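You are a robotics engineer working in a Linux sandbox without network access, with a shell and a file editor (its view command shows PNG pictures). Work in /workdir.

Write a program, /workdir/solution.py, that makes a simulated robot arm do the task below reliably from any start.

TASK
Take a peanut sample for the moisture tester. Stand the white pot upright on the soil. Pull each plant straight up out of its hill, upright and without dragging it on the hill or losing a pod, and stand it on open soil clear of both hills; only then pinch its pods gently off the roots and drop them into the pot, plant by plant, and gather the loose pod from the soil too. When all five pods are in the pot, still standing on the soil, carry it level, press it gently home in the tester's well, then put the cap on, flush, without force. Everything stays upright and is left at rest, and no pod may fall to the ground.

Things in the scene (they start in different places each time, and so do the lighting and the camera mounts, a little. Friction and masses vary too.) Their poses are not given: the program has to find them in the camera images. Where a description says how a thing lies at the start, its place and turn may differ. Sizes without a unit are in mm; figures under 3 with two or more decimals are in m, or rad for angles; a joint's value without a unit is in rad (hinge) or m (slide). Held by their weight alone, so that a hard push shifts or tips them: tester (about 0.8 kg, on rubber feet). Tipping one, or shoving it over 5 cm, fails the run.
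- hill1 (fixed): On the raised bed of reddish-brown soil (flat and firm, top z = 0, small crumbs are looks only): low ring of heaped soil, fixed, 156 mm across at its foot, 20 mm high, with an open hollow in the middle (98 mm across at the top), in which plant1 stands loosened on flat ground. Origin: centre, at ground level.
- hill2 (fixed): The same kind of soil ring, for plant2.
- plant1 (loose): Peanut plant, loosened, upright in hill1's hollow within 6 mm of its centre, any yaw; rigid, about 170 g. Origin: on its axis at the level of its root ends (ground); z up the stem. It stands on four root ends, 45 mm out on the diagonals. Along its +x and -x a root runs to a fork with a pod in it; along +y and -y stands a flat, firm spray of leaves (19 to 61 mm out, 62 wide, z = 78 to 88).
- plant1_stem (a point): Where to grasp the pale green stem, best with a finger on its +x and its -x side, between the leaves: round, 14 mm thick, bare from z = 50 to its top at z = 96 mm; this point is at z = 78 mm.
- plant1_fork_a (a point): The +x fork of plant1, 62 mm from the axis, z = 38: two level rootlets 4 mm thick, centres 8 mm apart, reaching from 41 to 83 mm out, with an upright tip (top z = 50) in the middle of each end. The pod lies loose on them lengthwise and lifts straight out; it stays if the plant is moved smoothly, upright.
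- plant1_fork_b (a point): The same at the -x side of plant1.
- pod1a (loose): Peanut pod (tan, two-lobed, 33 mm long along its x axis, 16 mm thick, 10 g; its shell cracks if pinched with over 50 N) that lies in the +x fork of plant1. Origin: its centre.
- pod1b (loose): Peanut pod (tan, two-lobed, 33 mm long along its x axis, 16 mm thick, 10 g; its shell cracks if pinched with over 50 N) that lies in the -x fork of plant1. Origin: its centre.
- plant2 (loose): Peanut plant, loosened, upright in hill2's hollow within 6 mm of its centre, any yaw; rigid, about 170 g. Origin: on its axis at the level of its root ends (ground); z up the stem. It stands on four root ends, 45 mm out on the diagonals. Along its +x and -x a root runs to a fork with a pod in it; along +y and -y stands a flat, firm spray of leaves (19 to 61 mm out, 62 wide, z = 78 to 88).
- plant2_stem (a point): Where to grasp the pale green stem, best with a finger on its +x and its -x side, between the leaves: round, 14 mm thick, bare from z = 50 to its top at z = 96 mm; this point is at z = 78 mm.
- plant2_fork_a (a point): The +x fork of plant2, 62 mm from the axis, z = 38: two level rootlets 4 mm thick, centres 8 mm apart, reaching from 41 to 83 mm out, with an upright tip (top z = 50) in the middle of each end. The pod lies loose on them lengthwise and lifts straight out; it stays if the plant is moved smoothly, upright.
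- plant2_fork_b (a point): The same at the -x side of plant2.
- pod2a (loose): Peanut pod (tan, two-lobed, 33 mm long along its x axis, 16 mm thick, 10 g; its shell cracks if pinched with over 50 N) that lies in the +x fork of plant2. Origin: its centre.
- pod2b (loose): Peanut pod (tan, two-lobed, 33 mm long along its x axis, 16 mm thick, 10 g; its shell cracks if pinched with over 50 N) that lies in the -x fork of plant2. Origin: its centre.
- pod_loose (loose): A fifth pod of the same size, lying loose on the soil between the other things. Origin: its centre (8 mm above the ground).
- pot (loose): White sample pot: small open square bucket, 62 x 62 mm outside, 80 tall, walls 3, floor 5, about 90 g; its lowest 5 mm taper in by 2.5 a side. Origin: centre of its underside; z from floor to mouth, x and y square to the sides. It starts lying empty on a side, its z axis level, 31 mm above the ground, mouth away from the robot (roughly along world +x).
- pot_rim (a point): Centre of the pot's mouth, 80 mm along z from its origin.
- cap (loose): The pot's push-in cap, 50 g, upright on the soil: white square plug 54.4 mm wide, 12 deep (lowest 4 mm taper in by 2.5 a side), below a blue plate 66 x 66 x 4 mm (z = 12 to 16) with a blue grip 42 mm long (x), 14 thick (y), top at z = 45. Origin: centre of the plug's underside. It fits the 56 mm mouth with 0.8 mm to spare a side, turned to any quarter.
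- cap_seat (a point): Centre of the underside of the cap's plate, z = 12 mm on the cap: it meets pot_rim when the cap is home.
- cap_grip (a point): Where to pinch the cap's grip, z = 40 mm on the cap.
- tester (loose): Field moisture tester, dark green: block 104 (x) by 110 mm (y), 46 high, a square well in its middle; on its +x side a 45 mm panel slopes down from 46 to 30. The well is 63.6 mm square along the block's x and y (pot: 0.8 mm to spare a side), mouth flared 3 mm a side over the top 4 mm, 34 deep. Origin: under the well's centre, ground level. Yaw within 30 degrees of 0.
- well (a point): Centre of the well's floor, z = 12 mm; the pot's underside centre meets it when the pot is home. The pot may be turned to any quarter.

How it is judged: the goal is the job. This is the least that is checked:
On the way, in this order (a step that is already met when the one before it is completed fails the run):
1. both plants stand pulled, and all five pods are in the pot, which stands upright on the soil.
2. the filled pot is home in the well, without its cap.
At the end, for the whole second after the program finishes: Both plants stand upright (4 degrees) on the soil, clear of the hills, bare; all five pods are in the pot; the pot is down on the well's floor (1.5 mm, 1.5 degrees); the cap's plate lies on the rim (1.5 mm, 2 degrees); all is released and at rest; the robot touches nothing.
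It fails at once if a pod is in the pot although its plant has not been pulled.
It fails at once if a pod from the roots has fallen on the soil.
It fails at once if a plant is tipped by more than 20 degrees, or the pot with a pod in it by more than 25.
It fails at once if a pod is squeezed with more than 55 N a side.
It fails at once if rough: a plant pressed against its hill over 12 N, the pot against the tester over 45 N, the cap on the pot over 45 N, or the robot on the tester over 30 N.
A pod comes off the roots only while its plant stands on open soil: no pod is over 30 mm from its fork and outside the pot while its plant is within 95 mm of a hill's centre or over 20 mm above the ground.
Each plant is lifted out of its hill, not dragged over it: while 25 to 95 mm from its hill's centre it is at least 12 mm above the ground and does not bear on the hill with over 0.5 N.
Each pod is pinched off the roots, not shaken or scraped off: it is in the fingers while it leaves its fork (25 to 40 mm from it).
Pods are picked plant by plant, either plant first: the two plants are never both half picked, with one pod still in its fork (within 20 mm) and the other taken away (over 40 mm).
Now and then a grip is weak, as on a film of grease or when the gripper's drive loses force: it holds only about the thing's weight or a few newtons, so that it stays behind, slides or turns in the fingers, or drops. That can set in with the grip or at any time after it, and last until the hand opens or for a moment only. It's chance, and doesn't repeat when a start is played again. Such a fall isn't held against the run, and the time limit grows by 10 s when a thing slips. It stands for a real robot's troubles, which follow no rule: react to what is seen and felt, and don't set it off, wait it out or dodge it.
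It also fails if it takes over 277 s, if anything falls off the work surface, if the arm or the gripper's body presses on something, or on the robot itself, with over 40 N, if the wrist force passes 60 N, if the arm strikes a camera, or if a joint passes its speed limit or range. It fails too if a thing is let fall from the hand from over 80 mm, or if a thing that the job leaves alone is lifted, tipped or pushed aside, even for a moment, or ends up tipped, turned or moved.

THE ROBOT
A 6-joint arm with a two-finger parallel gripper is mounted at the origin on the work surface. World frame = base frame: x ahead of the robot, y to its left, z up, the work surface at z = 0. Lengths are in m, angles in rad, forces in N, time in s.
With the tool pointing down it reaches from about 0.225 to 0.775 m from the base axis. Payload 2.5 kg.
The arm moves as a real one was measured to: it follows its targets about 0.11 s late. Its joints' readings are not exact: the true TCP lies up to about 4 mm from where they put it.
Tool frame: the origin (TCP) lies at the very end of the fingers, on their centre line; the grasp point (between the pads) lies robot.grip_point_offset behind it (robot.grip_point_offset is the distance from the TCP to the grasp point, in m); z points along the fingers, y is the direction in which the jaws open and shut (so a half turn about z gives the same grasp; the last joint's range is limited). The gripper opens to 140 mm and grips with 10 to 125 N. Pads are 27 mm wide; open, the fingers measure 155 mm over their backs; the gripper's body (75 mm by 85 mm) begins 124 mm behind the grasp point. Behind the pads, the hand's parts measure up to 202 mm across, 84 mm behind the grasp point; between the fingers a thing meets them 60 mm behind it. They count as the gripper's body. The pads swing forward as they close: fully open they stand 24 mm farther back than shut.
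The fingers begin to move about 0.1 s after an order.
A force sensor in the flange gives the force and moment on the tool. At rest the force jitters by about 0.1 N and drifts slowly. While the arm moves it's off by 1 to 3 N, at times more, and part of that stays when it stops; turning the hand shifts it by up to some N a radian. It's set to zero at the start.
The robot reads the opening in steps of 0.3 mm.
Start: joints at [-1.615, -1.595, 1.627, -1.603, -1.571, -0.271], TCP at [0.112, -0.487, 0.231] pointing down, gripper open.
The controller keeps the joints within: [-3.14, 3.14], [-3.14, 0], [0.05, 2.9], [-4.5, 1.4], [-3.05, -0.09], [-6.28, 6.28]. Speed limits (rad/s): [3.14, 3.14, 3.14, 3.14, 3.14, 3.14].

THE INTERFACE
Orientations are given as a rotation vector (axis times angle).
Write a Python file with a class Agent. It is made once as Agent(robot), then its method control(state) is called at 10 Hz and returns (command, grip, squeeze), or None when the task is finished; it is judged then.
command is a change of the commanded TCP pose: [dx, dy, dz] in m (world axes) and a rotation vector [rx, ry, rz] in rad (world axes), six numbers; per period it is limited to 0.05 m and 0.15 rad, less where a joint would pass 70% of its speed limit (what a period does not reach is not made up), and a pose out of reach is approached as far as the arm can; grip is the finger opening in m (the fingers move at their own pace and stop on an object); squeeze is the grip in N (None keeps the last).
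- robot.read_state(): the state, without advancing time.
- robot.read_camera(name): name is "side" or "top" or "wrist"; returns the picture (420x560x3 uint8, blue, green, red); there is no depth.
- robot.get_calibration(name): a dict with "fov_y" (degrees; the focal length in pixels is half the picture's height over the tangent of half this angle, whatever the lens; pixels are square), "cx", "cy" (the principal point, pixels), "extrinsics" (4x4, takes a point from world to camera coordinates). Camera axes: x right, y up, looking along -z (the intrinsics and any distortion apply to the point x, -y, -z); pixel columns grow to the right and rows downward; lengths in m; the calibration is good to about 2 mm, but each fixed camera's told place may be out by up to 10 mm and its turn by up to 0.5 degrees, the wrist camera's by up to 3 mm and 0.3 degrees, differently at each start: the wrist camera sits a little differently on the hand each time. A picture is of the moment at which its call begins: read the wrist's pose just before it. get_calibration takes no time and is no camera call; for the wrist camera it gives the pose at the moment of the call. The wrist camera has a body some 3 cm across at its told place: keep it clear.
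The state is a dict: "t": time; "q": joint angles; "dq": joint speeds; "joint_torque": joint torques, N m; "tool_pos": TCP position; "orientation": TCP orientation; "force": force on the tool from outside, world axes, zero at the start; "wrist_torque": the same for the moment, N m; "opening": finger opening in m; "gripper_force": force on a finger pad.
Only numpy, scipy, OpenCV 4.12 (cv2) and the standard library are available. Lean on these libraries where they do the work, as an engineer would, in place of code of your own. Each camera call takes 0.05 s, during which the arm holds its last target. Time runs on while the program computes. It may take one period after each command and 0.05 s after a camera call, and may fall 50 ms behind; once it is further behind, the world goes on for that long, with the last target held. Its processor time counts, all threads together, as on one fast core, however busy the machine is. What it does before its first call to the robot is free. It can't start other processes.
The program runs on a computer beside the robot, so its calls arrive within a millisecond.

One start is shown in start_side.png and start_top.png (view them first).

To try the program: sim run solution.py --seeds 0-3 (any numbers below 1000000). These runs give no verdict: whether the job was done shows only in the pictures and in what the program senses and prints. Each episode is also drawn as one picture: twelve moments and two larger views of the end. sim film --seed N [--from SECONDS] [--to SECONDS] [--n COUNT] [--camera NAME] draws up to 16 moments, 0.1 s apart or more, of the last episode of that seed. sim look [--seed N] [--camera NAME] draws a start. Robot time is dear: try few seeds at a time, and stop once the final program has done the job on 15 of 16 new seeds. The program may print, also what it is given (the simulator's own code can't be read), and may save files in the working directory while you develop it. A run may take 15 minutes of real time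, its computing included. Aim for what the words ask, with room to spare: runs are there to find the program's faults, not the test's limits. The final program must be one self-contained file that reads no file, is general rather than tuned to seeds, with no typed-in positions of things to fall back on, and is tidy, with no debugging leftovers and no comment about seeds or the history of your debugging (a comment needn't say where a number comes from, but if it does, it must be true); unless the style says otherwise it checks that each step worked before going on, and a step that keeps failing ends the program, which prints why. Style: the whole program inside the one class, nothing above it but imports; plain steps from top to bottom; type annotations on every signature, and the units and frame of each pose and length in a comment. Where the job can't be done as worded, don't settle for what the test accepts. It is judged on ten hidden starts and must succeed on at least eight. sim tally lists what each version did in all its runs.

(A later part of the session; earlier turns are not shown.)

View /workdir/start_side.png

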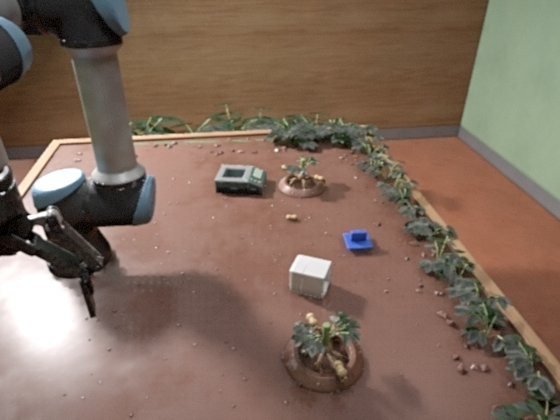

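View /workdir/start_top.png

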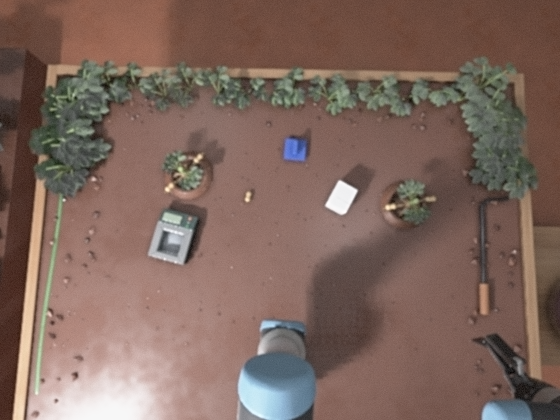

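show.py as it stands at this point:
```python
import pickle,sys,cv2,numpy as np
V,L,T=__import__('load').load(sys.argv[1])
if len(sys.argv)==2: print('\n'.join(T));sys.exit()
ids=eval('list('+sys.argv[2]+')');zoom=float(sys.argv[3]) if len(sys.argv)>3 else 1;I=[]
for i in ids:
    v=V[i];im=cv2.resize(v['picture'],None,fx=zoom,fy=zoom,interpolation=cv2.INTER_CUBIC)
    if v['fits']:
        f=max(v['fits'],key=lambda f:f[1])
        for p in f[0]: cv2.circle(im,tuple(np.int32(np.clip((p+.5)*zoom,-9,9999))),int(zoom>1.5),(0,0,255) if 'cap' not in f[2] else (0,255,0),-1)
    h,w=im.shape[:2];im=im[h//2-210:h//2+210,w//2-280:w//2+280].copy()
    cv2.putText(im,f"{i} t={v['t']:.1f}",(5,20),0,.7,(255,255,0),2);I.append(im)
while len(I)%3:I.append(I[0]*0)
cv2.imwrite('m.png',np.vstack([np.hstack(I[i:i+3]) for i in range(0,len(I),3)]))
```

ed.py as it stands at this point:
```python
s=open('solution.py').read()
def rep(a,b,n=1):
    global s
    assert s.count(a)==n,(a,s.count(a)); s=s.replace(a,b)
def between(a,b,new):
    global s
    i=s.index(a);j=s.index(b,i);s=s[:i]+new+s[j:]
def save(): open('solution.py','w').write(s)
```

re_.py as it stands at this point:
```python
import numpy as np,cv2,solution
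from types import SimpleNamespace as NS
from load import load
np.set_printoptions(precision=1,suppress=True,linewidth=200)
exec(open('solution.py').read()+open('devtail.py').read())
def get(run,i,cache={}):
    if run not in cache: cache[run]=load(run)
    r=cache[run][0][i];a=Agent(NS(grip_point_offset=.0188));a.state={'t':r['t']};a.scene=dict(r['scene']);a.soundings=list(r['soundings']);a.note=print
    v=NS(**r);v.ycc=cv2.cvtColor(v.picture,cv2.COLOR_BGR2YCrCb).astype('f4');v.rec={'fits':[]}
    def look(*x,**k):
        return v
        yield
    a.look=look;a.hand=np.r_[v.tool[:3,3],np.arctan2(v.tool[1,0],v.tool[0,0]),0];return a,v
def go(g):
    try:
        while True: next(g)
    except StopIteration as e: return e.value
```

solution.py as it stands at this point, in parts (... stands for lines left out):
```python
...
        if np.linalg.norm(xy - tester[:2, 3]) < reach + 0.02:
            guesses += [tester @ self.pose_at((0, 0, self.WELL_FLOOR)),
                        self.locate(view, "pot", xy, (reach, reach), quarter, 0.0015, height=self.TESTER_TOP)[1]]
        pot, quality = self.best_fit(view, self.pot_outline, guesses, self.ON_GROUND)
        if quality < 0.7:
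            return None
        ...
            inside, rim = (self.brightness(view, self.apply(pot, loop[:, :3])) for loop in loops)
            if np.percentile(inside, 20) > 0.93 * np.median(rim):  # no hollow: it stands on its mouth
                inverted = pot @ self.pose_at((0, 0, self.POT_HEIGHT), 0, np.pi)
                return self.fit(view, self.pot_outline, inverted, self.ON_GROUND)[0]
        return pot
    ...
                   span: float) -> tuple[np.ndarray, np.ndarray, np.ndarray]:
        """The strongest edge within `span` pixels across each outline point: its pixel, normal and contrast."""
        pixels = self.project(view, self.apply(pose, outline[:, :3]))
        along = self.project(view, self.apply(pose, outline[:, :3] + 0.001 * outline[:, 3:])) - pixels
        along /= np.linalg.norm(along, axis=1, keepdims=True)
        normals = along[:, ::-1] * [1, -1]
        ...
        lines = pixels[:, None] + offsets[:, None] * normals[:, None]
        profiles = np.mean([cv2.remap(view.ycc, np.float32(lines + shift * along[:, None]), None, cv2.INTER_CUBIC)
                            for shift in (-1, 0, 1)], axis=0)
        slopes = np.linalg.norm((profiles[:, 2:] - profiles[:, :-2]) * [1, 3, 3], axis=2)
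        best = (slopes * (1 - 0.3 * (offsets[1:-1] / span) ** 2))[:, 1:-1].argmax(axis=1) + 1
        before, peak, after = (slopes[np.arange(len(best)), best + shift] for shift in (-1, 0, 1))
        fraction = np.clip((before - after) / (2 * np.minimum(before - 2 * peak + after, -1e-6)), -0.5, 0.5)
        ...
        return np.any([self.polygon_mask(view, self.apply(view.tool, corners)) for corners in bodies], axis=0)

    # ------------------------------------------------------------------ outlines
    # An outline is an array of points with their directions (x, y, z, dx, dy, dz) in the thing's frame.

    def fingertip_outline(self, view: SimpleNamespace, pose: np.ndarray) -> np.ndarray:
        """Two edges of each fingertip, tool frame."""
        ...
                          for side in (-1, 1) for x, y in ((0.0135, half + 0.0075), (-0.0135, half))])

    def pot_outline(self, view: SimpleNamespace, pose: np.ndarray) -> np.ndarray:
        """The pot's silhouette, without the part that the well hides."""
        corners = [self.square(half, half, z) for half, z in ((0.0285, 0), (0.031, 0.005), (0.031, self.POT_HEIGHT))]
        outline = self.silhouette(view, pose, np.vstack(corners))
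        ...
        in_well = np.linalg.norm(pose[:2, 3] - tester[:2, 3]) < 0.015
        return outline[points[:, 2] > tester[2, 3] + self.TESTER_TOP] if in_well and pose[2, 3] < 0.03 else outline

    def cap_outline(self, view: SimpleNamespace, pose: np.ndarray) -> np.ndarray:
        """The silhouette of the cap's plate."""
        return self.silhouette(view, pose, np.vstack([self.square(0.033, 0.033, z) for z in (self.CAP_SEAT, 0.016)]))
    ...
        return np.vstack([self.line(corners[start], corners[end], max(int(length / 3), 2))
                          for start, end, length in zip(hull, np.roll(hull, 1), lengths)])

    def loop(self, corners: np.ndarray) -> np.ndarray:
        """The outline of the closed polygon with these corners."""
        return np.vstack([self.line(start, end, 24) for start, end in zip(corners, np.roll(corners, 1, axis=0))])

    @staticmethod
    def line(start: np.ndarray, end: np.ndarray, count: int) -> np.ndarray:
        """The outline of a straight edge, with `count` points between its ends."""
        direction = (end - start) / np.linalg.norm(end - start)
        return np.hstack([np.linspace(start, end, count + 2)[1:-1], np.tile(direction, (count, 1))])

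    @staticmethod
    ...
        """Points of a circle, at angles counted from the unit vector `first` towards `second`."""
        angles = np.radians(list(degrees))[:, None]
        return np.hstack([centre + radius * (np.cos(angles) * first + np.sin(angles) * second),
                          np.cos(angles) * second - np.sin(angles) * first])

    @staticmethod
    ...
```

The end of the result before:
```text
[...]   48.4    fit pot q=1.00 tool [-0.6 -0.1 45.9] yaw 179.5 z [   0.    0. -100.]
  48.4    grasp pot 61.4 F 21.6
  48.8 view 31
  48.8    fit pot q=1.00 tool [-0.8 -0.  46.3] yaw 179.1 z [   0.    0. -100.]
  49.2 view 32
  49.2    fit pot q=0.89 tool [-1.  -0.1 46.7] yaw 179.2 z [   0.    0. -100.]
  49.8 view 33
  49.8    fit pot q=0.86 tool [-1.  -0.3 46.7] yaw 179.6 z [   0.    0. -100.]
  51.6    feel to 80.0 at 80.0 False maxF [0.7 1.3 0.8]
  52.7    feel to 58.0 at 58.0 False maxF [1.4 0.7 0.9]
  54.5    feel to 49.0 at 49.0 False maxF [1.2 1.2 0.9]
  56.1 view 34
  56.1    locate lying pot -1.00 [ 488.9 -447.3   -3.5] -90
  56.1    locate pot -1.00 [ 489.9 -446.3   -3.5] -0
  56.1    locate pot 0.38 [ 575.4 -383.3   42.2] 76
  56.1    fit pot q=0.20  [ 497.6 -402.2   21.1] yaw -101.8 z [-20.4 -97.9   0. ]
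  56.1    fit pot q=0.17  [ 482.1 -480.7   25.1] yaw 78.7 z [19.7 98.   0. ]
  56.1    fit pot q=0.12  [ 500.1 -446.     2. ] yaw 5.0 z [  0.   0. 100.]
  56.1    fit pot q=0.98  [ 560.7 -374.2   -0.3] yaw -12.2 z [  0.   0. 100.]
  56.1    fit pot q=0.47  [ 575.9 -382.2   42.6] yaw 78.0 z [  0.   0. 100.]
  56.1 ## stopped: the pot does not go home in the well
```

```bash
cd /workdir && python3 show.py 104 '[5,8,14,15,16,18,30,31,35]' 2.5; cp m.png m0.png; python3 show.py 105 '[5,6,13,14,20,21,24,29,30]' 2.5
```

View /workdir/m0.png

View /workdir/m.png

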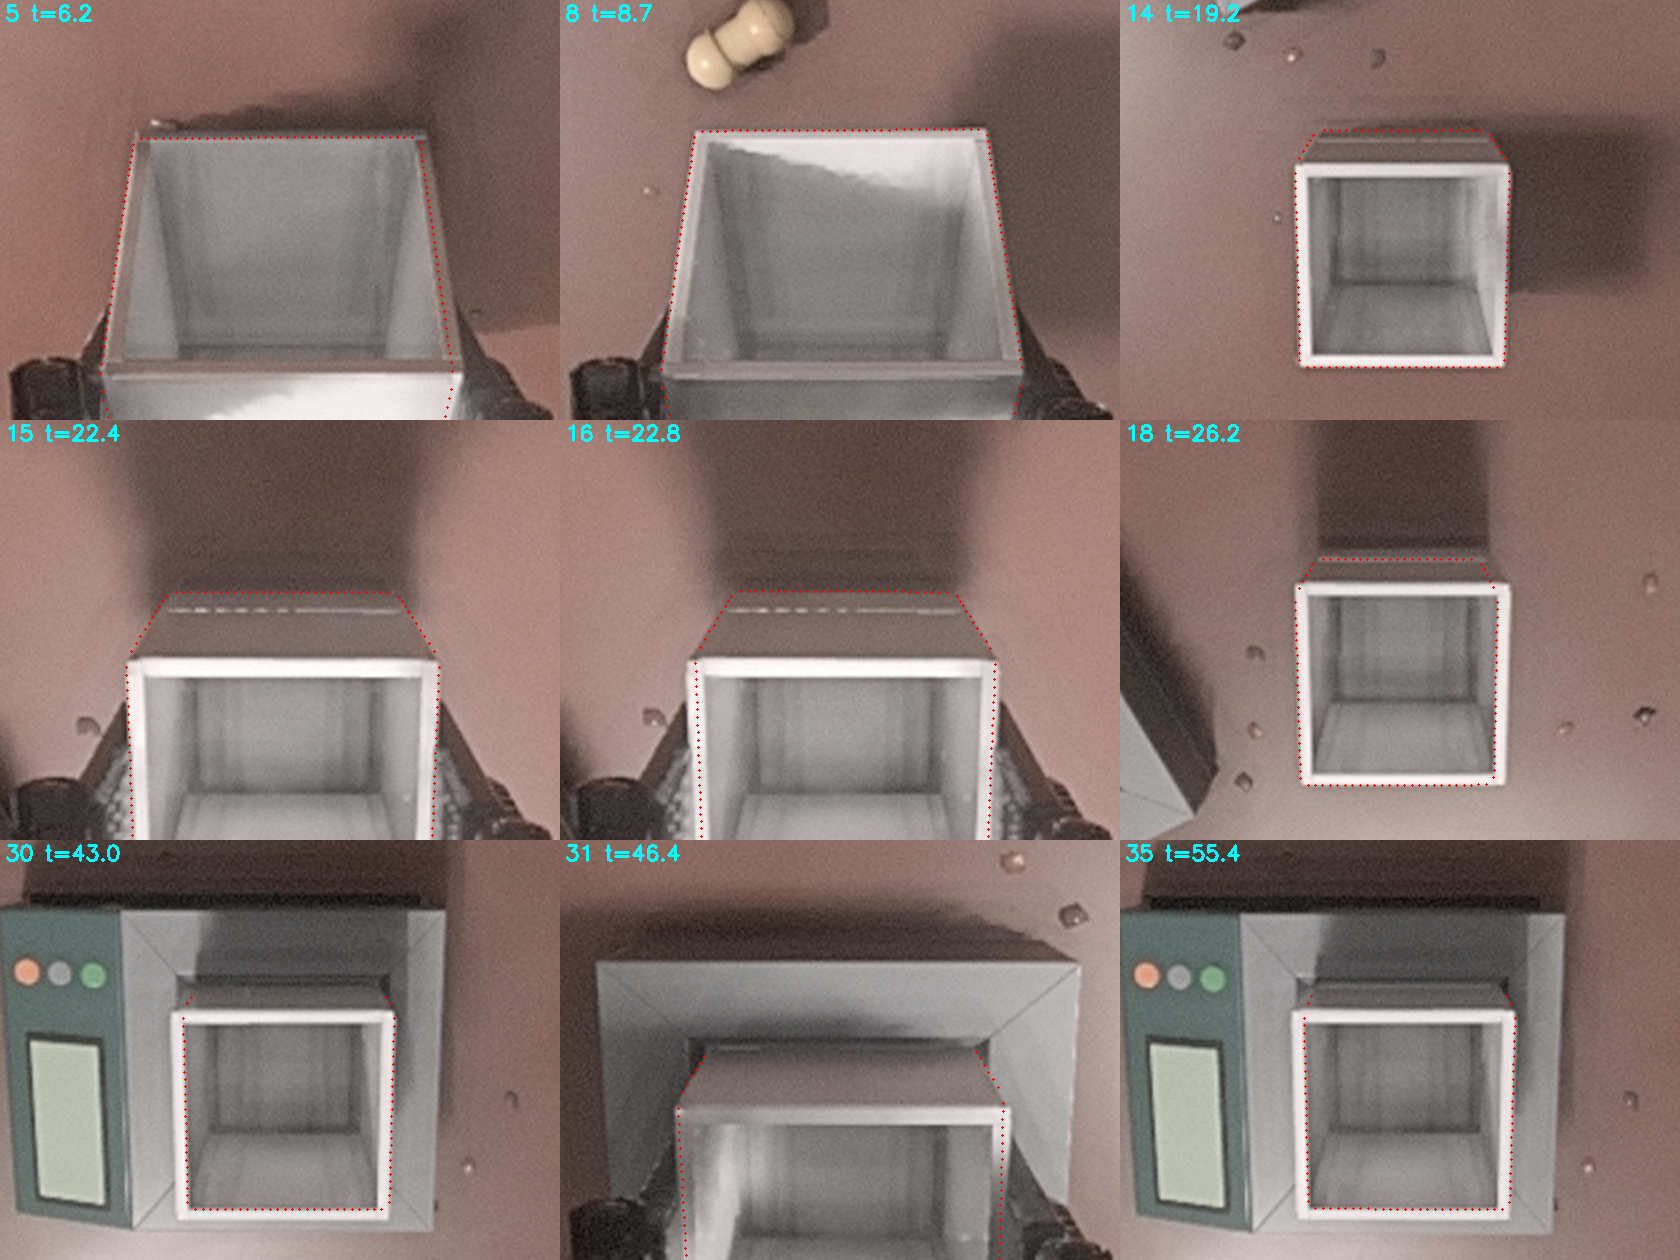

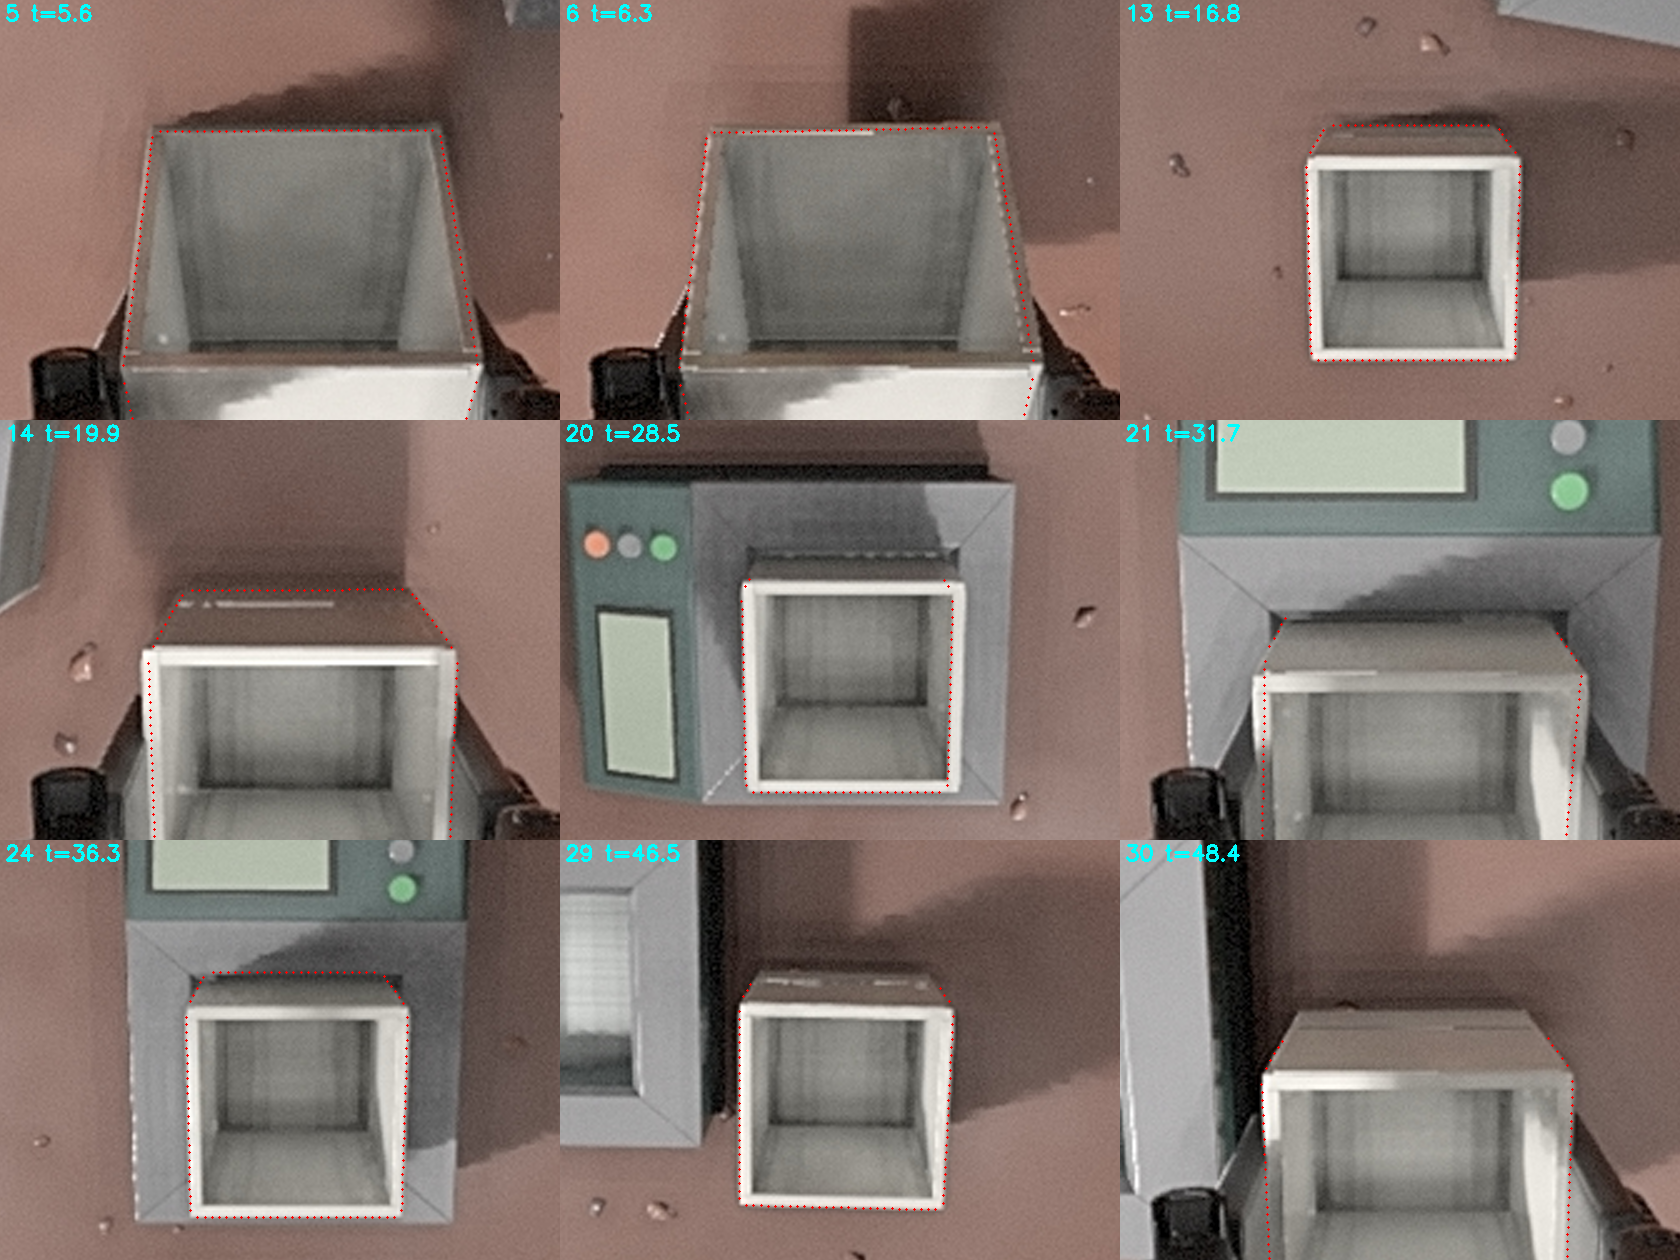

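```bash
cd /workdir && cp solution.py v3.py && cat load.py && cat > e1.py <<'P'
from ed import *
rep('''    # An outline is an array of points with their directions (x, y, z, dx, dy, dz) in the thing's frame.
''','''    # An outline is an array of points with their directions and polarity (x, y, z, dx, dy, dz, p) in the thing's frame.
    # Polarity 1 means that the picture is brighter to the left of the direction, -1 to the right, and 0 either way.
''')
between('''        """The pot's silhouette, without''','''    def cap_outline''','''        """The pot's silhouette and, if its mouth is in view, both edges of the rim; without what the well hides."""
        corners = [self.square(half, half, z) for half, z in ((0.0285, 0), (0.031, 0.005), (0.031, self.POT_HEIGHT))]
        outline = self.silhouette(view, pose, np.vstack(corners))
        sight = np.linalg.inv(view.eye @ pose)[:3, 3] - [0, 0, self.POT_HEIGHT]
        if sight[2] > 0.4 * np.linalg.norm(sight):
            lit = int(pose[2, 2] > 0.9)  # a rim that faces up is brighter than what lies beside it
            outline = np.vstack([outline[outline[:, 2] < self.POT_HEIGHT - 0.001], self.loop(corners[2], lit),
                                 self.loop(self.square(0.028, 0.028, self.POT_HEIGHT), -lit)])
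        points, tester = self.apply(pose, outline[:, :3]), self.scene["tester"]
        in_well = np.linalg.norm(pose[:2, 3] - tester[:2, 3]) < 0.015
        return outline[points[:, 2] > tester[2, 3] + self.TESTER_TOP] if in_well and pose[2, 3] < 0.03 else outline

''')
rep('def loop(self, corners: np.ndarray)','def loop(self, corners: np.ndarray, polarity: int = 0)')
rep('''        return np.vstack([self.line(start, end, 24) for start, end in zip(corners, np.roll(corners, 1, axis=0))])''',
'''        sides = zip(corners, np.roll(corners, -1, axis=0))
        return np.vstack([self.line(start, end, 24, polarity) for start, end in sides])''')
rep('end: np.ndarray, count: int) ->','end: np.ndarray, count: int, polarity: int = 0) ->')
rep('np.tile(direction, (count, 1))','np.tile([*direction, polarity], (count, 1))')
rep('np.cos(angles) * second - np.sin(angles) * first])','np.cos(angles) * second - np.sin(angles) * first, np.zeros_like(angles)])')
rep('0.001 * outline[:, 3:]','0.001 * outline[:, 3:6]')
rep('''        slopes = np.linalg.norm((profiles[:, 2:] - profiles[:, :-2]) * [1, 3, 3], axis=2)
''','''        changes = profiles[:, 2:] - profiles[:, :-2]
        slopes = np.linalg.norm(changes * [1, 3, 3], axis=2) * (changes[..., 0] * outline[:, 6:] >= 0)
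''')
save()
P
python3 e1.py; cat > pf.py <<'P'
import sys,time
from re_ import *
B=Base
for run in sys.argv[1:]:
    V=load(run)[0]
    for i,r in enumerate(V):
        F=[f for f in r['fits'] if f[2]=='pot_outline']
        if not F: continue
        a,v=get(run,i);a.note=lambda x:0
        inv=np.linalg.inv(v.tool)
        if v.opening<0.07:
            f=F[0];o=f"{run} {i:3d} held old {f[1]:.2f} {(inv@f[3])[:3,3]*1e3}"
            for sp in ((2,2),(4,2),(9 if f[3][2,2]<.9 or abs(v.tool[2,2])<.95 else 5.5,2)):
                p,q=a.fit(v,a.pot_outline,f[4],a.IN_FINGERS,sp,v.tool);o+=f" | {q:.2f} {(inv@p)[:3,3]*1e3}"
            print(o)
        else:
            f=max(F,key=lambda f:f[1]);o=f"{run} {i:3d} FREE old {f[1]:.2f} {f[3][:3,3]*1e3} up {f[3][2,2]:.0f}"
            for f in F:
                p,q=a.fit(v,a.pot_outline,f[4],a.ON_GROUND);o+=f" | {q:.2f}"+(f" {p[:3,3]*1e3}" if p[2,2]>.9 and q>.4 else 'L' if p[2,2]<.9 else '')
            print(o, 'g %.1f'%(1e3*a.ground(p[:2,3])))
P
python3 pf.py 104 105 2 3 4 5
```

```text
import pickle
def load(k):
    V,L,T=[],[],[];f=open(f'd/run{k}.pkl','rb')
    while True:
        try: a,b,c=pickle.load(f)
        except Exception: return V,L,T
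        V+=[dict(v,picture=__import__('cv2').imdecode(v['picture'],1)) if v['picture'].ndim<3 else v for v in a];L+=b;T+=c
104   4 FREE old 0.98 [ 421.4 -174.8   29.2] up 0 | 0.98L g 0.0
104   5 held old 0.81 [-34.8  -0.9   8.4] | 0.72 [-32.2   0.1   4.4] | 0.74 [-32.2   0.1   4.3] | 0.74 [-32.2   0.1   4.3]
104   6 held old 0.72 [-34.7  -0.8   8.3] | 0.45 [-34.5  -0.8   8. ] | 0.62 [-32.2   0.    4.4] | 0.60 [-32.    0.1   4.1]
104   7 held old 0.76 [-35.3  -1.9   9.3] | 0.40 [-34.1  -1.    7.3] | 0.70 [-33.1   0.3   5.6] | 0.75 [-32.9   0.2   5.4]
104   8 held old 1.00 [-32.7   0.1   4.8] | 0.55 [-35.1  -0.9   9. ] | 0.83 [-32.4   0.1   4.4] | 0.85 [-32.4   0.1   4.3]
104   9 held old 1.00 [-32.5   0.1   4.5] | 0.62 [-32.6   0.2   4.7] | 0.63 [-32.6   0.2   4.6] | 0.65 [-32.2   0.2   4.2]
104  10 held old 0.92 [-32.3   0.1   4. ] | 0.70 [-33.   -0.    4.8] | 0.70 [-32.8   0.6   4.6] | 0.70 [-32.8   0.6   4.6]
104  11 held old 0.94 [-32.4  -0.    4.5] | 0.64 [-32.7  -0.3   5.2] | 0.64 [-32.7  -0.4   5.3] | 0.65 [-32.7  -0.4   5.3]
104  12 FREE old 0.84 [290.1 359.9   0. ] up 1 | 0.44L | 0.44L | 0.60 [289.6 359.8  -1.7] g -2.1
104  14 FREE old 0.75 [290.  359.9  -0.1] up 1 | 0.46L | 0.47L | 0.62 [289.3 359.8  -2.1] g -2.4
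104  15 held old 0.84 [ 0.6 -0.  44.7] | 0.75 [ 0.5 -0.  45.5] | 0.76 [ 0.4  0.1 45.6] | 0.79 [ 0.4  0.1 45.7]
104  16 held old 0.78 [-0.8  0.5 53.1] | 0.76 [ 0.5 -0.1 45.5] | 0.75 [ 0.4 -0.1 45.6] | 0.75 [ 0.4 -0.1 45.5]
104  17 held old 0.87 [ 0.5  0.  45. ] | 0.78 [ 0.4  0.1 45.5] | 0.77 [ 0.4  0.2 45.6] | 0.77 [ 0.4  0.2 45.6]
104  18 FREE old 0.75 [292.5 365.1 -16.5] up 1 | 0.42L | 0.21L | 0.96 [289.6 359.3  -1.5] g -2.4
104  19 held old 0.75 [-2.2 -0.2 48.1] | 0.37 [-2.7  0.1 51.3] | 0.79 [ 5.5  0.1 29.8] | 0.72 [ 5.9 -0.  29.2]
104  20 held old 0.76 [-4.3  0.4 51.7] | 0.35 [-2.9 -0.6 51.6] | 0.45 [-2.6 -1.1 43.8] | 0.75 [ 5.8  0.1 29.4]
104  21 held old 0.76 [-4.2 -0.6 51.6] | 0.39 [-2.8 -0.2 51.3] | 0.31 [-2.9 -0.2 45.1] | 0.74 [ 5.8  0.  29.3]
104  22 held old 0.76 [-4.3  0.2 51.6] | 0.36 [-2.8  1.2 51.3] | 0.53 [-2.6  0.5 43.5] | 0.52 [-0.5  1.3 39.9]
104  23 held old 0.72 [ 2.3 -1.2 44.1] | 0.39 [-1.3  0.7 44.9] | 0.42 [-3.7  0.4 49. ] | 0.53 [ 3.6 -1.  36.3]
104  24 held old 0.59 [-5.1 -1.  56.6] | 0.32 [-1.6  0.2 45.5] | 0.39 [-3.7  0.3 49.2] | 0.53 [ 3.7 -0.9 36.1]
104  25 FREE old 0.95 [331.3 369.8  -0.3] up 1 | 0.07L | 0.08L | 0.88 [331.2 370.1  -2. ] g -2.5
104  26 held old 0.94 [-0.4  0.2 45.3] | 0.85 [-0.4  0.2 45.8] | 0.85 [-0.4  0.2 45.8] | 0.86 [-0.4  0.2 45.8]
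104  27 held old 0.94 [-0.3  0.2 45.2] | 0.82 [-0.4  0.2 45.8] | 0.82 [-0.4  0.2 45.8] | 0.81 [-0.4  0.2 45.8]
104  28 held old 0.87 [-0.2  0.2 45. ] | 0.74 [-0.2  0.2 45.4] | 0.74 [-0.2  0.2 45.4] | 0.74 [-0.2  0.2 45.4]
104  29 held old 0.86 [-0.1  0.  45.1] | 0.76 [-0.3  0.2 45.7] | 0.75 [-0.3  0.2 45.7] | 0.76 [-0.3  0.2 45.7]
104  30 FREE old 0.95 [433.9 371.   -4.2] up 1 | 0.11L | 0.12L | 0.04 | 0.91 [436.4 369.2  10. ] | 0.54 [435.4 365.1  30.2] g -3.1
104  31 held old 0.84 [-1.  -0.  36.6] | 0.08 [-0.9  0.1 50.8] | 0.09 [-0.5  0.8 45.1] | 0.05 [ 1.2  1.4 42.7]
104  32 held old 0.89 [-1.5 -0.3 37. ] | 0.28 [-1.7 -0.2 39.1] | 0.47 [-4.5 -1.8 43.7] | 0.69 [-1.4 -0.4 31.9]
104  33 held old 0.93 [-1.8 -0.2 37.6] | 0.71 [-1.2 -0.4 32.1] | 0.53 [-1.3 -0.4 32.7] | 0.64 [-1.  -0.4 31.4]
104  34 held old 0.93 [-1.8 -0.2 37.7] | 0.74 [-1.2 -0.3 31.9] | 0.68 [-1.2 -0.3 32.2] | 0.66 [-1.1 -0.3 31.5]
104  35 FREE old 0.95 [433.7 370.8  -4.3] up 1 | 0.24L | 0.24L | 0.08 | 0.88 [436.3 369.   10.1] | 0.55 [435.3 365.   29.3] g -3.1
105   4 FREE old 0.94 [ 391.1 -255.1   28.7] up 0 | 0.93L g 0.0
105   5 held old 0.77 [-35.   0.   8.] | 0.72 [-32.5  -0.    4.2] | 0.71 [-32.5  -0.    4.2] | 0.72 [-32.5  -0.1   4.2]
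105   6 held old 0.58 [-34.8   0.1   8. ] | 0.73 [-33.3   1.2   5.7] | 0.70 [-33.2   1.2   5.4] | 0.67 [-33.1   1.2   5.3]
105   7 held old 0.83 [-36.1  -0.4  10. ] | 0.65 [-33.3   1.2   5.4] | 0.63 [-33.2   1.2   5.3] | 0.62 [-33.2   1.1   5.4]
105   8 held old 0.99 [-33.1   0.4   4.8] | 0.84 [-32.8   0.    4.5] | 0.82 [-32.8   0.    4.5] | 0.81 [-32.9   0.2   4.5]
105   9 held old 0.98 [-32.9   0.2   4.8] | 0.71 [-33.2   0.3   5.4] | 0.70 [-33.2   0.3   5.3] | 0.70 [-33.2   0.3   5.3]
105  10 held old 0.96 [-32.9  -0.2   4.6] | 0.65 [-33.4  -0.1   5.4] | 0.65 [-33.4  -0.1   5.4] | 0.64 [-33.4  -0.1   5.4]
105  11 FREE old 0.78 [ 449.9 -279.9   -0.6] up 1 | 0.36L | 0.54L | 0.67 [ 449.5 -280.    -2. ] g -1.1
105  13 FREE old 0.92 [ 449.6 -280.    -1.6] up 1 | 0.53L | 0.56L | 0.74 [ 449.3 -280.1   -2.8] g -2.0
105  14 held old 0.64 [-1.   0.9 47.4] | 0.65 [ 0.5  0.1 45.2] | 0.64 [ 0.5  0.1 45.3] | 0.63 [ 0.5  0.1 45.3]
105  15 held old 0.92 [ 0.3  0.1 45.2] | 0.87 [ 0.4  0.1 45.5] | 0.86 [ 0.4  0.1 45.5] | 0.85 [ 0.4  0.1 45.4]
105  16 held old 0.97 [ 0.3  0.  45. ] | 0.85 [ 0.5  0.  45.4] | 0.83 [ 0.5  0.  45.3] | 0.83 [ 0.5  0.  45.3]
105  17 held old 0.95 [ 0.3  0.  45. ] | 0.87 [ 0.4  0.  45.4] | 0.85 [ 0.4  0.  45.4] | 0.85 [ 0.4  0.  45.4]
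105  18 held old 0.93 [ 0.1  0.2 45.4] | 0.92 [ 0.2  0.2 45.7] | 0.90 [ 0.3  0.2 45.7] | 0.88 [ 0.2  0.2 45.8]
105  19 held old 0.95 [ 0.2  0.  45.2] | 0.84 [ 0.4  0.  45.6] | 0.84 [ 0.3  0.  45.6] | 0.84 [ 0.3  0.1 45.6]
105  20 FREE old 0.95 [ 561.7 -372.6   -4.3] up 1 | 0.07L | 0.11L | 0.04 | 0.85 [ 558.8 -378.    10. ] | 0.65 [ 556.1 -380.9   30.7] g -3.7
105  21 held old 0.30 [-0.9 -0.6 42.3] | 0.18 [-1.1 -0.2 43.3] | 0.15 [-0.9 -0.4 47.6] | 0.26 [-0.9 -0.7 38.7]
105  22 held old 0.89 [-1.2 -0.2 37.5] | 0.27 [-0.8 -0.7 39.4] | 0.26 [-1.3 -0.7 38.7] | 0.39 [-3.4 -1.  42.9]
105  23 held old 0.84 [-0.7 -0.2 36.7] | 0.40 [-1.  -0.3 39.2] | 0.35 [-1.3 -0.6 38.2] | 0.34 [-1.3 -0.6 38.3]
105  24 FREE old 0.91 [ 607.8 -280.2    9.3] up 1 | 0.52L | 0.50L | 0.77 [ 607.8 -280.3    8.6] g -3.2
105  25 held old 0.77 [-2.3  1.2 48.4] | 0.55 [ 0.4 -0.2 44.2] | 0.55 [ 0.3 -0.2 44.4] | 0.54 [ 0.3 -0.2 44.4]
105  26 held old 0.92 [ 0.5 -0.1 43.8] | 0.50 [-1.9  1.7 48.6] | 0.74 [ 0.4 -0.2 44.2] | 0.76 [ 0.4 -0.2 44.3]
105  27 held old 0.92 [-0.2  0.1 45.1] | 0.82 [-0.1  0.  45.2] | 0.79 [-0.1  0.1 45.1] | 0.81 [-0.1  0.1 45.2]
105  28 held old 0.95 [ 0.2 -0.4 44.1] | 0.69 [ 0.4 -0.3 44.4] | 0.72 [ 0.4 -0.3 44.4] | 0.72 [ 0.4 -0.3 44.4]
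105  29 FREE old 0.96 [ 557.3 -374.2   -0.4] up 1 | 0.16L | 0.12L | 0.08 | 0.79 [ 557.2 -374.2   -1.9] | 0.51 [ 571.  -381.3   37. ] g -3.8
105  30 held old 1.00 [-0.6 -0.1 45.9] | 0.62 [-0.6 -0.2 46.9] | 0.63 [-0.6 -0.2 46.9] | 0.61 [-0.7 -0.2 46.9]
105  31 held old 1.00 [-0.8 -0.  46.3] | 0.66 [-0.7 -0.2 47.1] | 0.63 [-0.7 -0.2 47.1] | 0.63 [-0.7 -0.3 47.1]
105  32 held old 0.89 [-1.  -0.1 46.7] | 0.70 [-0.9 -0.3 47.3] | 0.69 [-0.9 -0.3 47.3] | 0.69 [-0.9 -0.3 47.3]
105  33 held old 0.86 [-1.  -0.3 46.7] | 0.64 [-0.9 -0.3 47.5] | 0.63 [-0.9 -0.3 47.5] | 0.63 [-0.9 -0.3 47.5]
105  34 FREE old 0.98 [ 560.7 -374.2   -0.3] up 1 | 0.15L | 0.17L | 0.06 | 0.76 [ 560.6 -374.2   -1.8] | 0.52 [ 573.1 -380.8   34.7] g -3.8
2   4 FREE old 1.00 [ 437.2 -136.1   29.5] up 0 | 1.00L g 0.0
2   5 held old 0.98 [-32.9  -0.5   5.9] | 0.74 [-32.4  -0.4   5.4] | 0.74 [-32.4  -0.4   5.3] | 0.75 [-32.4  -0.4   5.3]
2   6 held old 0.96 [-32.8  -0.6   5.8] | 0.82 [-32.5  -0.5   5.6] | 0.62 [-32.3  -0.3   5.2] | 0.70 [-32.4  -0.5   5.3]
2   7 held old 0.97 [-32.8  -0.6   5.8] | 0.80 [-32.5  -0.5   5.6] | 0.57 [-32.2  -0.5   5.1] | 0.66 [-32.3  -0.5   5.2]
2   8 held old 0.97 [-32.6  -0.    5.9] | 0.66 [-32.9   0.5   6.6] | 0.67 [-32.9   0.5   6.6] | 0.66 [-32.4   0.5   5.9]
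2   9 held old 0.98 [-32.6  -0.3   5.5] | 0.79 [-32.9  -0.8   6.2] | 0.79 [-32.9  -0.8   6.2] | 0.80 [-32.9  -0.8   6.2]
2  10 held old 0.96 [-32.7  -0.4   5.9] | 0.81 [-32.9  -0.5   6.5] | 0.81 [-32.9  -0.5   6.4] | 0.81 [-32.9  -0.5   6.4]
2  11 FREE old 0.99 [530.8 100.5  -0.3] up 1 | 0.48L | 0.56L | 0.90 [530.4 100.2  -1.9] g -1.2
2  61 FREE old 0.99 [530.9 100.   -1. ] up 1 | 0.49L | 0.75L | 0.88 [530.4  99.7  -3.1] g -1.9
2  62 held old 0.93 [ 0.1  0.  45.9] | 0.78 [ 0.1 -0.1 46.3] | 0.77 [ 0.1 -0.2 46.3] | 0.78 [ 0.1 -0.1 46.2]
2  63 held old 0.90 [-0.1  0.2 46.3] | 0.76 [-0.1 -0.2 46.7] | 0.75 [-0.1 -0.2 46.7] | 0.75 [-0.1 -0.2 46.7]
2  64 held old 0.91 [-0.1  0.2 46.4] | 0.77 [-0.  -0.2 46.6] | 0.75 [-0.1 -0.2 46.7] | 0.75 [-0.1 -0.2 46.7]
2  65 held old 0.92 [-0.1  0.1 46.4] | 0.78 [-0.1 -0.2 46.7] | 0.77 [-0.1 -0.2 46.7] | 0.77 [-0.1 -0.2 46.7]
2  66 held old 0.93 [-0.1  0.1 46.4] | 0.77 [-0.1 -0.2 46.7] | 0.77 [-0.1 -0.2 46.7] | 0.77 [-0.1 -0.2 46.7]
2  67 held old 0.91 [-0.2  0.  46.6] | 0.81 [-0.1 -0.2 46.8] | 0.81 [-0.1 -0.2 46.8] | 0.81 [-0.1 -0.2 46.8]
2  68 held old 0.93 [ 0.2 -0.1 45.9] | 0.81 [ 0.1 -0.2 46.3] | 0.82 [ 0.1 -0.1 46.3] | 0.81 [ 0.1 -0.1 46.3]
2  69 FREE old 0.77 [599.2 224.6   8.1] up 1 | 0.15L | 0.10L | 0.12 | 0.86 [599.2 224.8   9.1] | 0.67 [597.5 220.8  30.1] g -3.2
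3   4 FREE old 1.00 [ 428.1 -140.1   29. ] up 0 | 1.00L g 0.0
3   5 held old 0.77 [-34.9  -0.9   8.6] | 0.71 [-32.3  -0.    4.5] | 0.71 [-32.3  -0.    4.5] | 0.68 [-32.3  -0.    4.5]
3   6 held old 1.00 [-32.8   0.1   5.1] | 0.57 [-35.2  -0.9   9.1] | 0.70 [-32.4  -0.1   4.6] | 0.69 [-32.4  -0.1   4.7]
3   7 held old 1.00 [-32.7   0.1   5.1] | 0.46 [-35.   -1.2   8.8] | 0.85 [-32.3   0.1   4.7] | 0.73 [-32.2  -0.1   4.5]
3   8 held old 1.00 [-32.6   0.2   5. ] | 0.72 [-32.7   0.3   5.1] | 0.71 [-32.7   0.3   5.1] | 0.64 [-32.    0.6   4.2]
3   9 held old 0.94 [-32.3  -0.    4.6] | 0.54 [-32.5  -0.1   5. ] | 0.53 [-32.5  -0.    5. ] | 0.55 [-32.5  -0.    5.1]
3  10 held old 0.97 [-32.4   0.    4.5] | 0.72 [-32.8   0.    5.3] | 0.65 [-32.7   0.1   5.1] | 0.65 [-32.7   0.1   5.1]
3  11 FREE old 0.98 [550.   80.   -0.9] up 1 | 0.63L | 0.70L | 0.81 [549.9  79.7  -2.1] g -1.7
3  57 FREE old 0.98 [550.3  80.2  -0.6] up 1 | 0.64L | 0.69L | 0.79 [550.2  79.9  -1.6] g -2.4
3  58 held old 0.92 [ 0.1  0.4 46.4] | 0.67 [ 0.2  0.1 46.9] | 0.66 [ 0.3  0.1 46.9] | 0.67 [ 0.3  0.1 46.9]
3  59 held old 0.91 [ 0.2  0.4 46.3] | 0.74 [ 0.3  0.1 46.7] | 0.75 [ 0.3  0.1 46.7] | 0.75 [ 0.3  0.1 46.7]
3  60 held old 0.89 [ 0.3  0.2 46.1] | 0.74 [ 0.4  0.1 46.6] | 0.74 [ 0.4  0.1 46.6] | 0.74 [ 0.4  0.1 46.6]
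3  61 held old 0.96 [ 0.3  0.1 46.1] | 0.75 [ 0.4 -0.  46.8] | 0.70 [ 0.4 -0.  46.8] | 0.70 [ 0.4 -0.  46.8]
3  62 held old 0.96 [ 0.4  0.  46. ] | 0.78 [ 0.4 -0.  46.6] | 0.72 [ 0.4 -0.  46.7] | 0.72 [ 0.4 -0.  46.7]
3  63 held old 0.93 [ 0.3  0.  46.1] | 0.76 [ 0.5  0.  46.3] | 0.73 [ 0.4 -0.  46.5] | 0.73 [ 0.4 -0.  46.5]
3  64 held old 0.90 [ 0.1  0.3 46.5] | 0.67 [ 0.1  0.2 47.3] | 0.68 [ 0.2  0.2 47.3] | 0.68 [ 0.2  0.2 47.2]
3  65 FREE old 0.97 [624.2 200.3   7.5] up 1 | 0.16L | 0.15L | 0.10 | 0.76 [624.2 200.2   9.7] | 0.35 g -3.8
4   4 FREE old 0.96 [457.5 -60.4  27.8] up 0 | 0.96L g 0.0
4   5 held old 0.75 [-35.2   0.5   7.5] | 0.71 [-32.7   0.2   3.7] | 0.68 [-32.7   0.2   3.7] | 0.66 [-32.8   0.2   3.8]
4   6 held old 0.68 [-35.1   0.6   7.4] | 0.69 [-33.   -0.    4.2] | 0.70 [-33.   -0.2   4.2] | 0.72 [-32.9  -0.    4.1]
4   7 held old 0.75 [-35.5  -1.8   8.2] | 0.35 [-34.8   0.8   6.8] | 0.58 [-33.4   1.    4.7] | 0.61 [-32.9   0.5   4.1]
4   8 held old 1.00 [-33.2   0.    4.1] | 0.83 [-33.    0.3   4. ] | 0.83 [-33.    0.2   3.9] | 0.75 [-32.9   0.1   3.9]
4   9 held old 1.00 [-33.1  -0.1   4. ] | 0.83 [-33.5  -0.2   4.5] | 0.80 [-33.4  -0.1   4.3] | 0.79 [-33.4  -0.1   4.3]
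4  10 held old 1.00 [-33.   -0.    3.9] | 0.82 [-33.5   0.1   4.5] | 0.81 [-33.5   0.1   4.5] | 0.81 [-33.5   0.1   4.5]
4  11 FREE old 0.99 [ 528.8 -259.8   -1.5] up 1 | 0.64L | 0.61L | 0.88 [ 528.7 -259.9   -2.2] g -2.3
4  59 FREE old 0.85 [ 528.4 -259.9   -1.8] up 1 | 0.44L | 0.39L | 0.68 [ 528.2 -260.    -2.8] g -3.0
4  60 held old 0.93 [-0.2 -0.4 45.3] | 0.74 [-0.2 -0.5 46. ] | 0.75 [-0.2 -0.5 46. ] | 0.75 [-0.2 -0.4 45.8]
4  61 held old 0.95 [-0.1 -0.4 45.3] | 0.72 [-0.2 -0.6 46.1] | 0.73 [-0.2 -0.5 46.1] | 0.73 [-0.2 -0.6 46. ]
4  62 held old 0.89 [-0.3 -0.4 51.2] | 0.41 [ 0.1 -0.2 43. ] | 0.75 [-0.2 -0.3 51.4] | 0.75 [-0.3 -0.3 51.5]
4  63 FREE old 0.88 [ 534.4 -289.7   -1.6] up 1 | 0.45L | 0.40L | 0.78 [ 534.4 -289.8   -2.4] g -3.2
4  64 held old 0.87 [-0.4 -0.4 45.8] | 0.68 [-0.3 -0.5 46.2] | 0.71 [-0.3 -0.5 46.1] | 0.71 [-0.3 -0.5 46.1]
4  65 held old 0.92 [-0.5 -0.4 46. ] | 0.68 [-0.4 -0.5 46.4] | 0.69 [-0.4 -0.5 46.4] | 0.67 [-0.4 -0.5 46.4]
4  66 held old 0.93 [-0.5 -0.4 46. ] | 0.70 [-0.4 -0.5 46.4] | 0.70 [-0.4 -0.5 46.5] | 0.69 [-0.4 -0.5 46.5]
4  67 held old 0.88 [-0.3 -0.4 45.7] | 0.71 [-0.3 -0.4 46.1] | 0.72 [-0.3 -0.5 46.1] | 0.71 [-0.3 -0.5 46.1]
4  68 held old 0.90 [-0.3 -0.4 45.7] | 0.69 [-0.3 -0.6 46.4] | 0.70 [-0.3 -0.5 46.4] | 0.70 [-0.3 -0.5 46.4]
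4  69 held old 0.87 [-0.2 -0.3 45.6] | 0.71 [-0.3 -0.5 46.3] | 0.70 [-0.3 -0.5 46.4] | 0.71 [-0.3 -0.5 46.3]
4  70 FREE old 0.96 [ 554.7 -395.4    6.9] up 1 | 0.06L | 0.09L | 0.07 | 0.73 [ 554.7 -395.5    9.9] | 0.40 [ 568.3 -388.    45.6] g -4.3
5   4 FREE old 0.96 [ 412.6 -169.6   28.4] up 0 | 0.96L g 0.0
5   5 held old 0.72 [-34.9   0.7   7.8] | 0.70 [-32.5  -0.1   4.3] | 0.67 [-32.5  -0.1   4.3] | 0.68 [-32.4  -0.2   4.6]
5   6 held old 0.79 [-36.1   1.2  10. ] | 0.68 [-33.1   0.2   5.1] | 0.66 [-33.1   0.2   5.2] | 0.67 [-33.1   0.3   5.1]
5   7 held old 0.58 [-33.9   2.7   5.4] | 0.61 [-33.6   0.2   6. ] | 0.68 [-32.5  -0.3   4.2] | 0.65 [-32.4  -0.6   4.2]
5   8 held old 1.00 [-33.   -0.1   4.5] | 0.77 [-33.    0.2   4.4] | 0.80 [-32.9   0.3   4.3] | 0.65 [-32.8   0.    4.2]
5   9 held old 1.00 [-32.8  -0.4   4.5] | 0.71 [-33.1  -0.7   5.1] | 0.73 [-33.1  -0.6   5. ] | 0.74 [-33.1  -0.6   5. ]
5  10 held old 0.96 [-32.7  -0.5   4.3] | 0.52 [-33.4  -0.4   5.5] | 0.64 [-32.9  -0.6   4.9] | 0.60 [-32.8  -0.6   4.7]
5  11 FREE old 0.98 [409.4 181.   -0.9] up 1 | 0.64L | 0.70L | 0.74 [409.1 181.1  -2.2] g -2.3
5  60 FREE old 0.95 [409.6 180.9  -0.9] up 1 | 0.66L | 0.55L | 0.82 [409.3 181.   -2.3] g -2.5
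5  61 held old 0.91 [ 0.5 -0.1 45.3] | 0.75 [ 0.5 -0.2 45.5] | 0.77 [ 0.5 -0.2 45.5] | 0.77 [ 0.5 -0.2 45.5]
5  62 held old 0.91 [ 0.5 -0.1 45.3] | 0.75 [ 0.5 -0.2 45.5] | 0.76 [ 0.5 -0.2 45.5] | 0.74 [ 0.5 -0.2 45.5]
5  63 held old 0.91 [ 0.5 -0.1 45.4] | 0.77 [ 0.5 -0.1 45.6] | 0.77 [ 0.5 -0.1 45.7] | 0.78 [ 0.5 -0.1 45.6]
5  64 held old 0.92 [ 0.5 -0.2 45.4] | 0.79 [ 0.4 -0.2 45.7] | 0.78 [ 0.4 -0.2 45.7] | 0.78 [ 0.4 -0.2 45.7]
5  65 held old 0.84 [ 0.5 -0.  45.3] | 0.75 [ 0.4 -0.2 45.7] | 0.75 [ 0.4 -0.2 45.8] | 0.75 [ 0.4 -0.2 45.8]
5  66 held old 0.83 [ 0.1 -0.4 46.1] | 0.71 [-0.  -0.2 46.4] | 0.69 [ 0.  -0.2 46.4] | 0.69 [ 0.  -0.2 46.4]
5  67 held old 0.86 [ 0.6 -0.1 45.1] | 0.80 [ 0.4 -0.3 45.7] | 0.80 [ 0.4 -0.3 45.7] | 0.79 [ 0.4 -0.3 45.7]
5  68 FREE old 0.95 [610.  197.5   8.9] up 1 | 0.29L | 0.21L | 0.08 | 0.82 [610.  197.4   9.2] | 0.25 g -3.0
```

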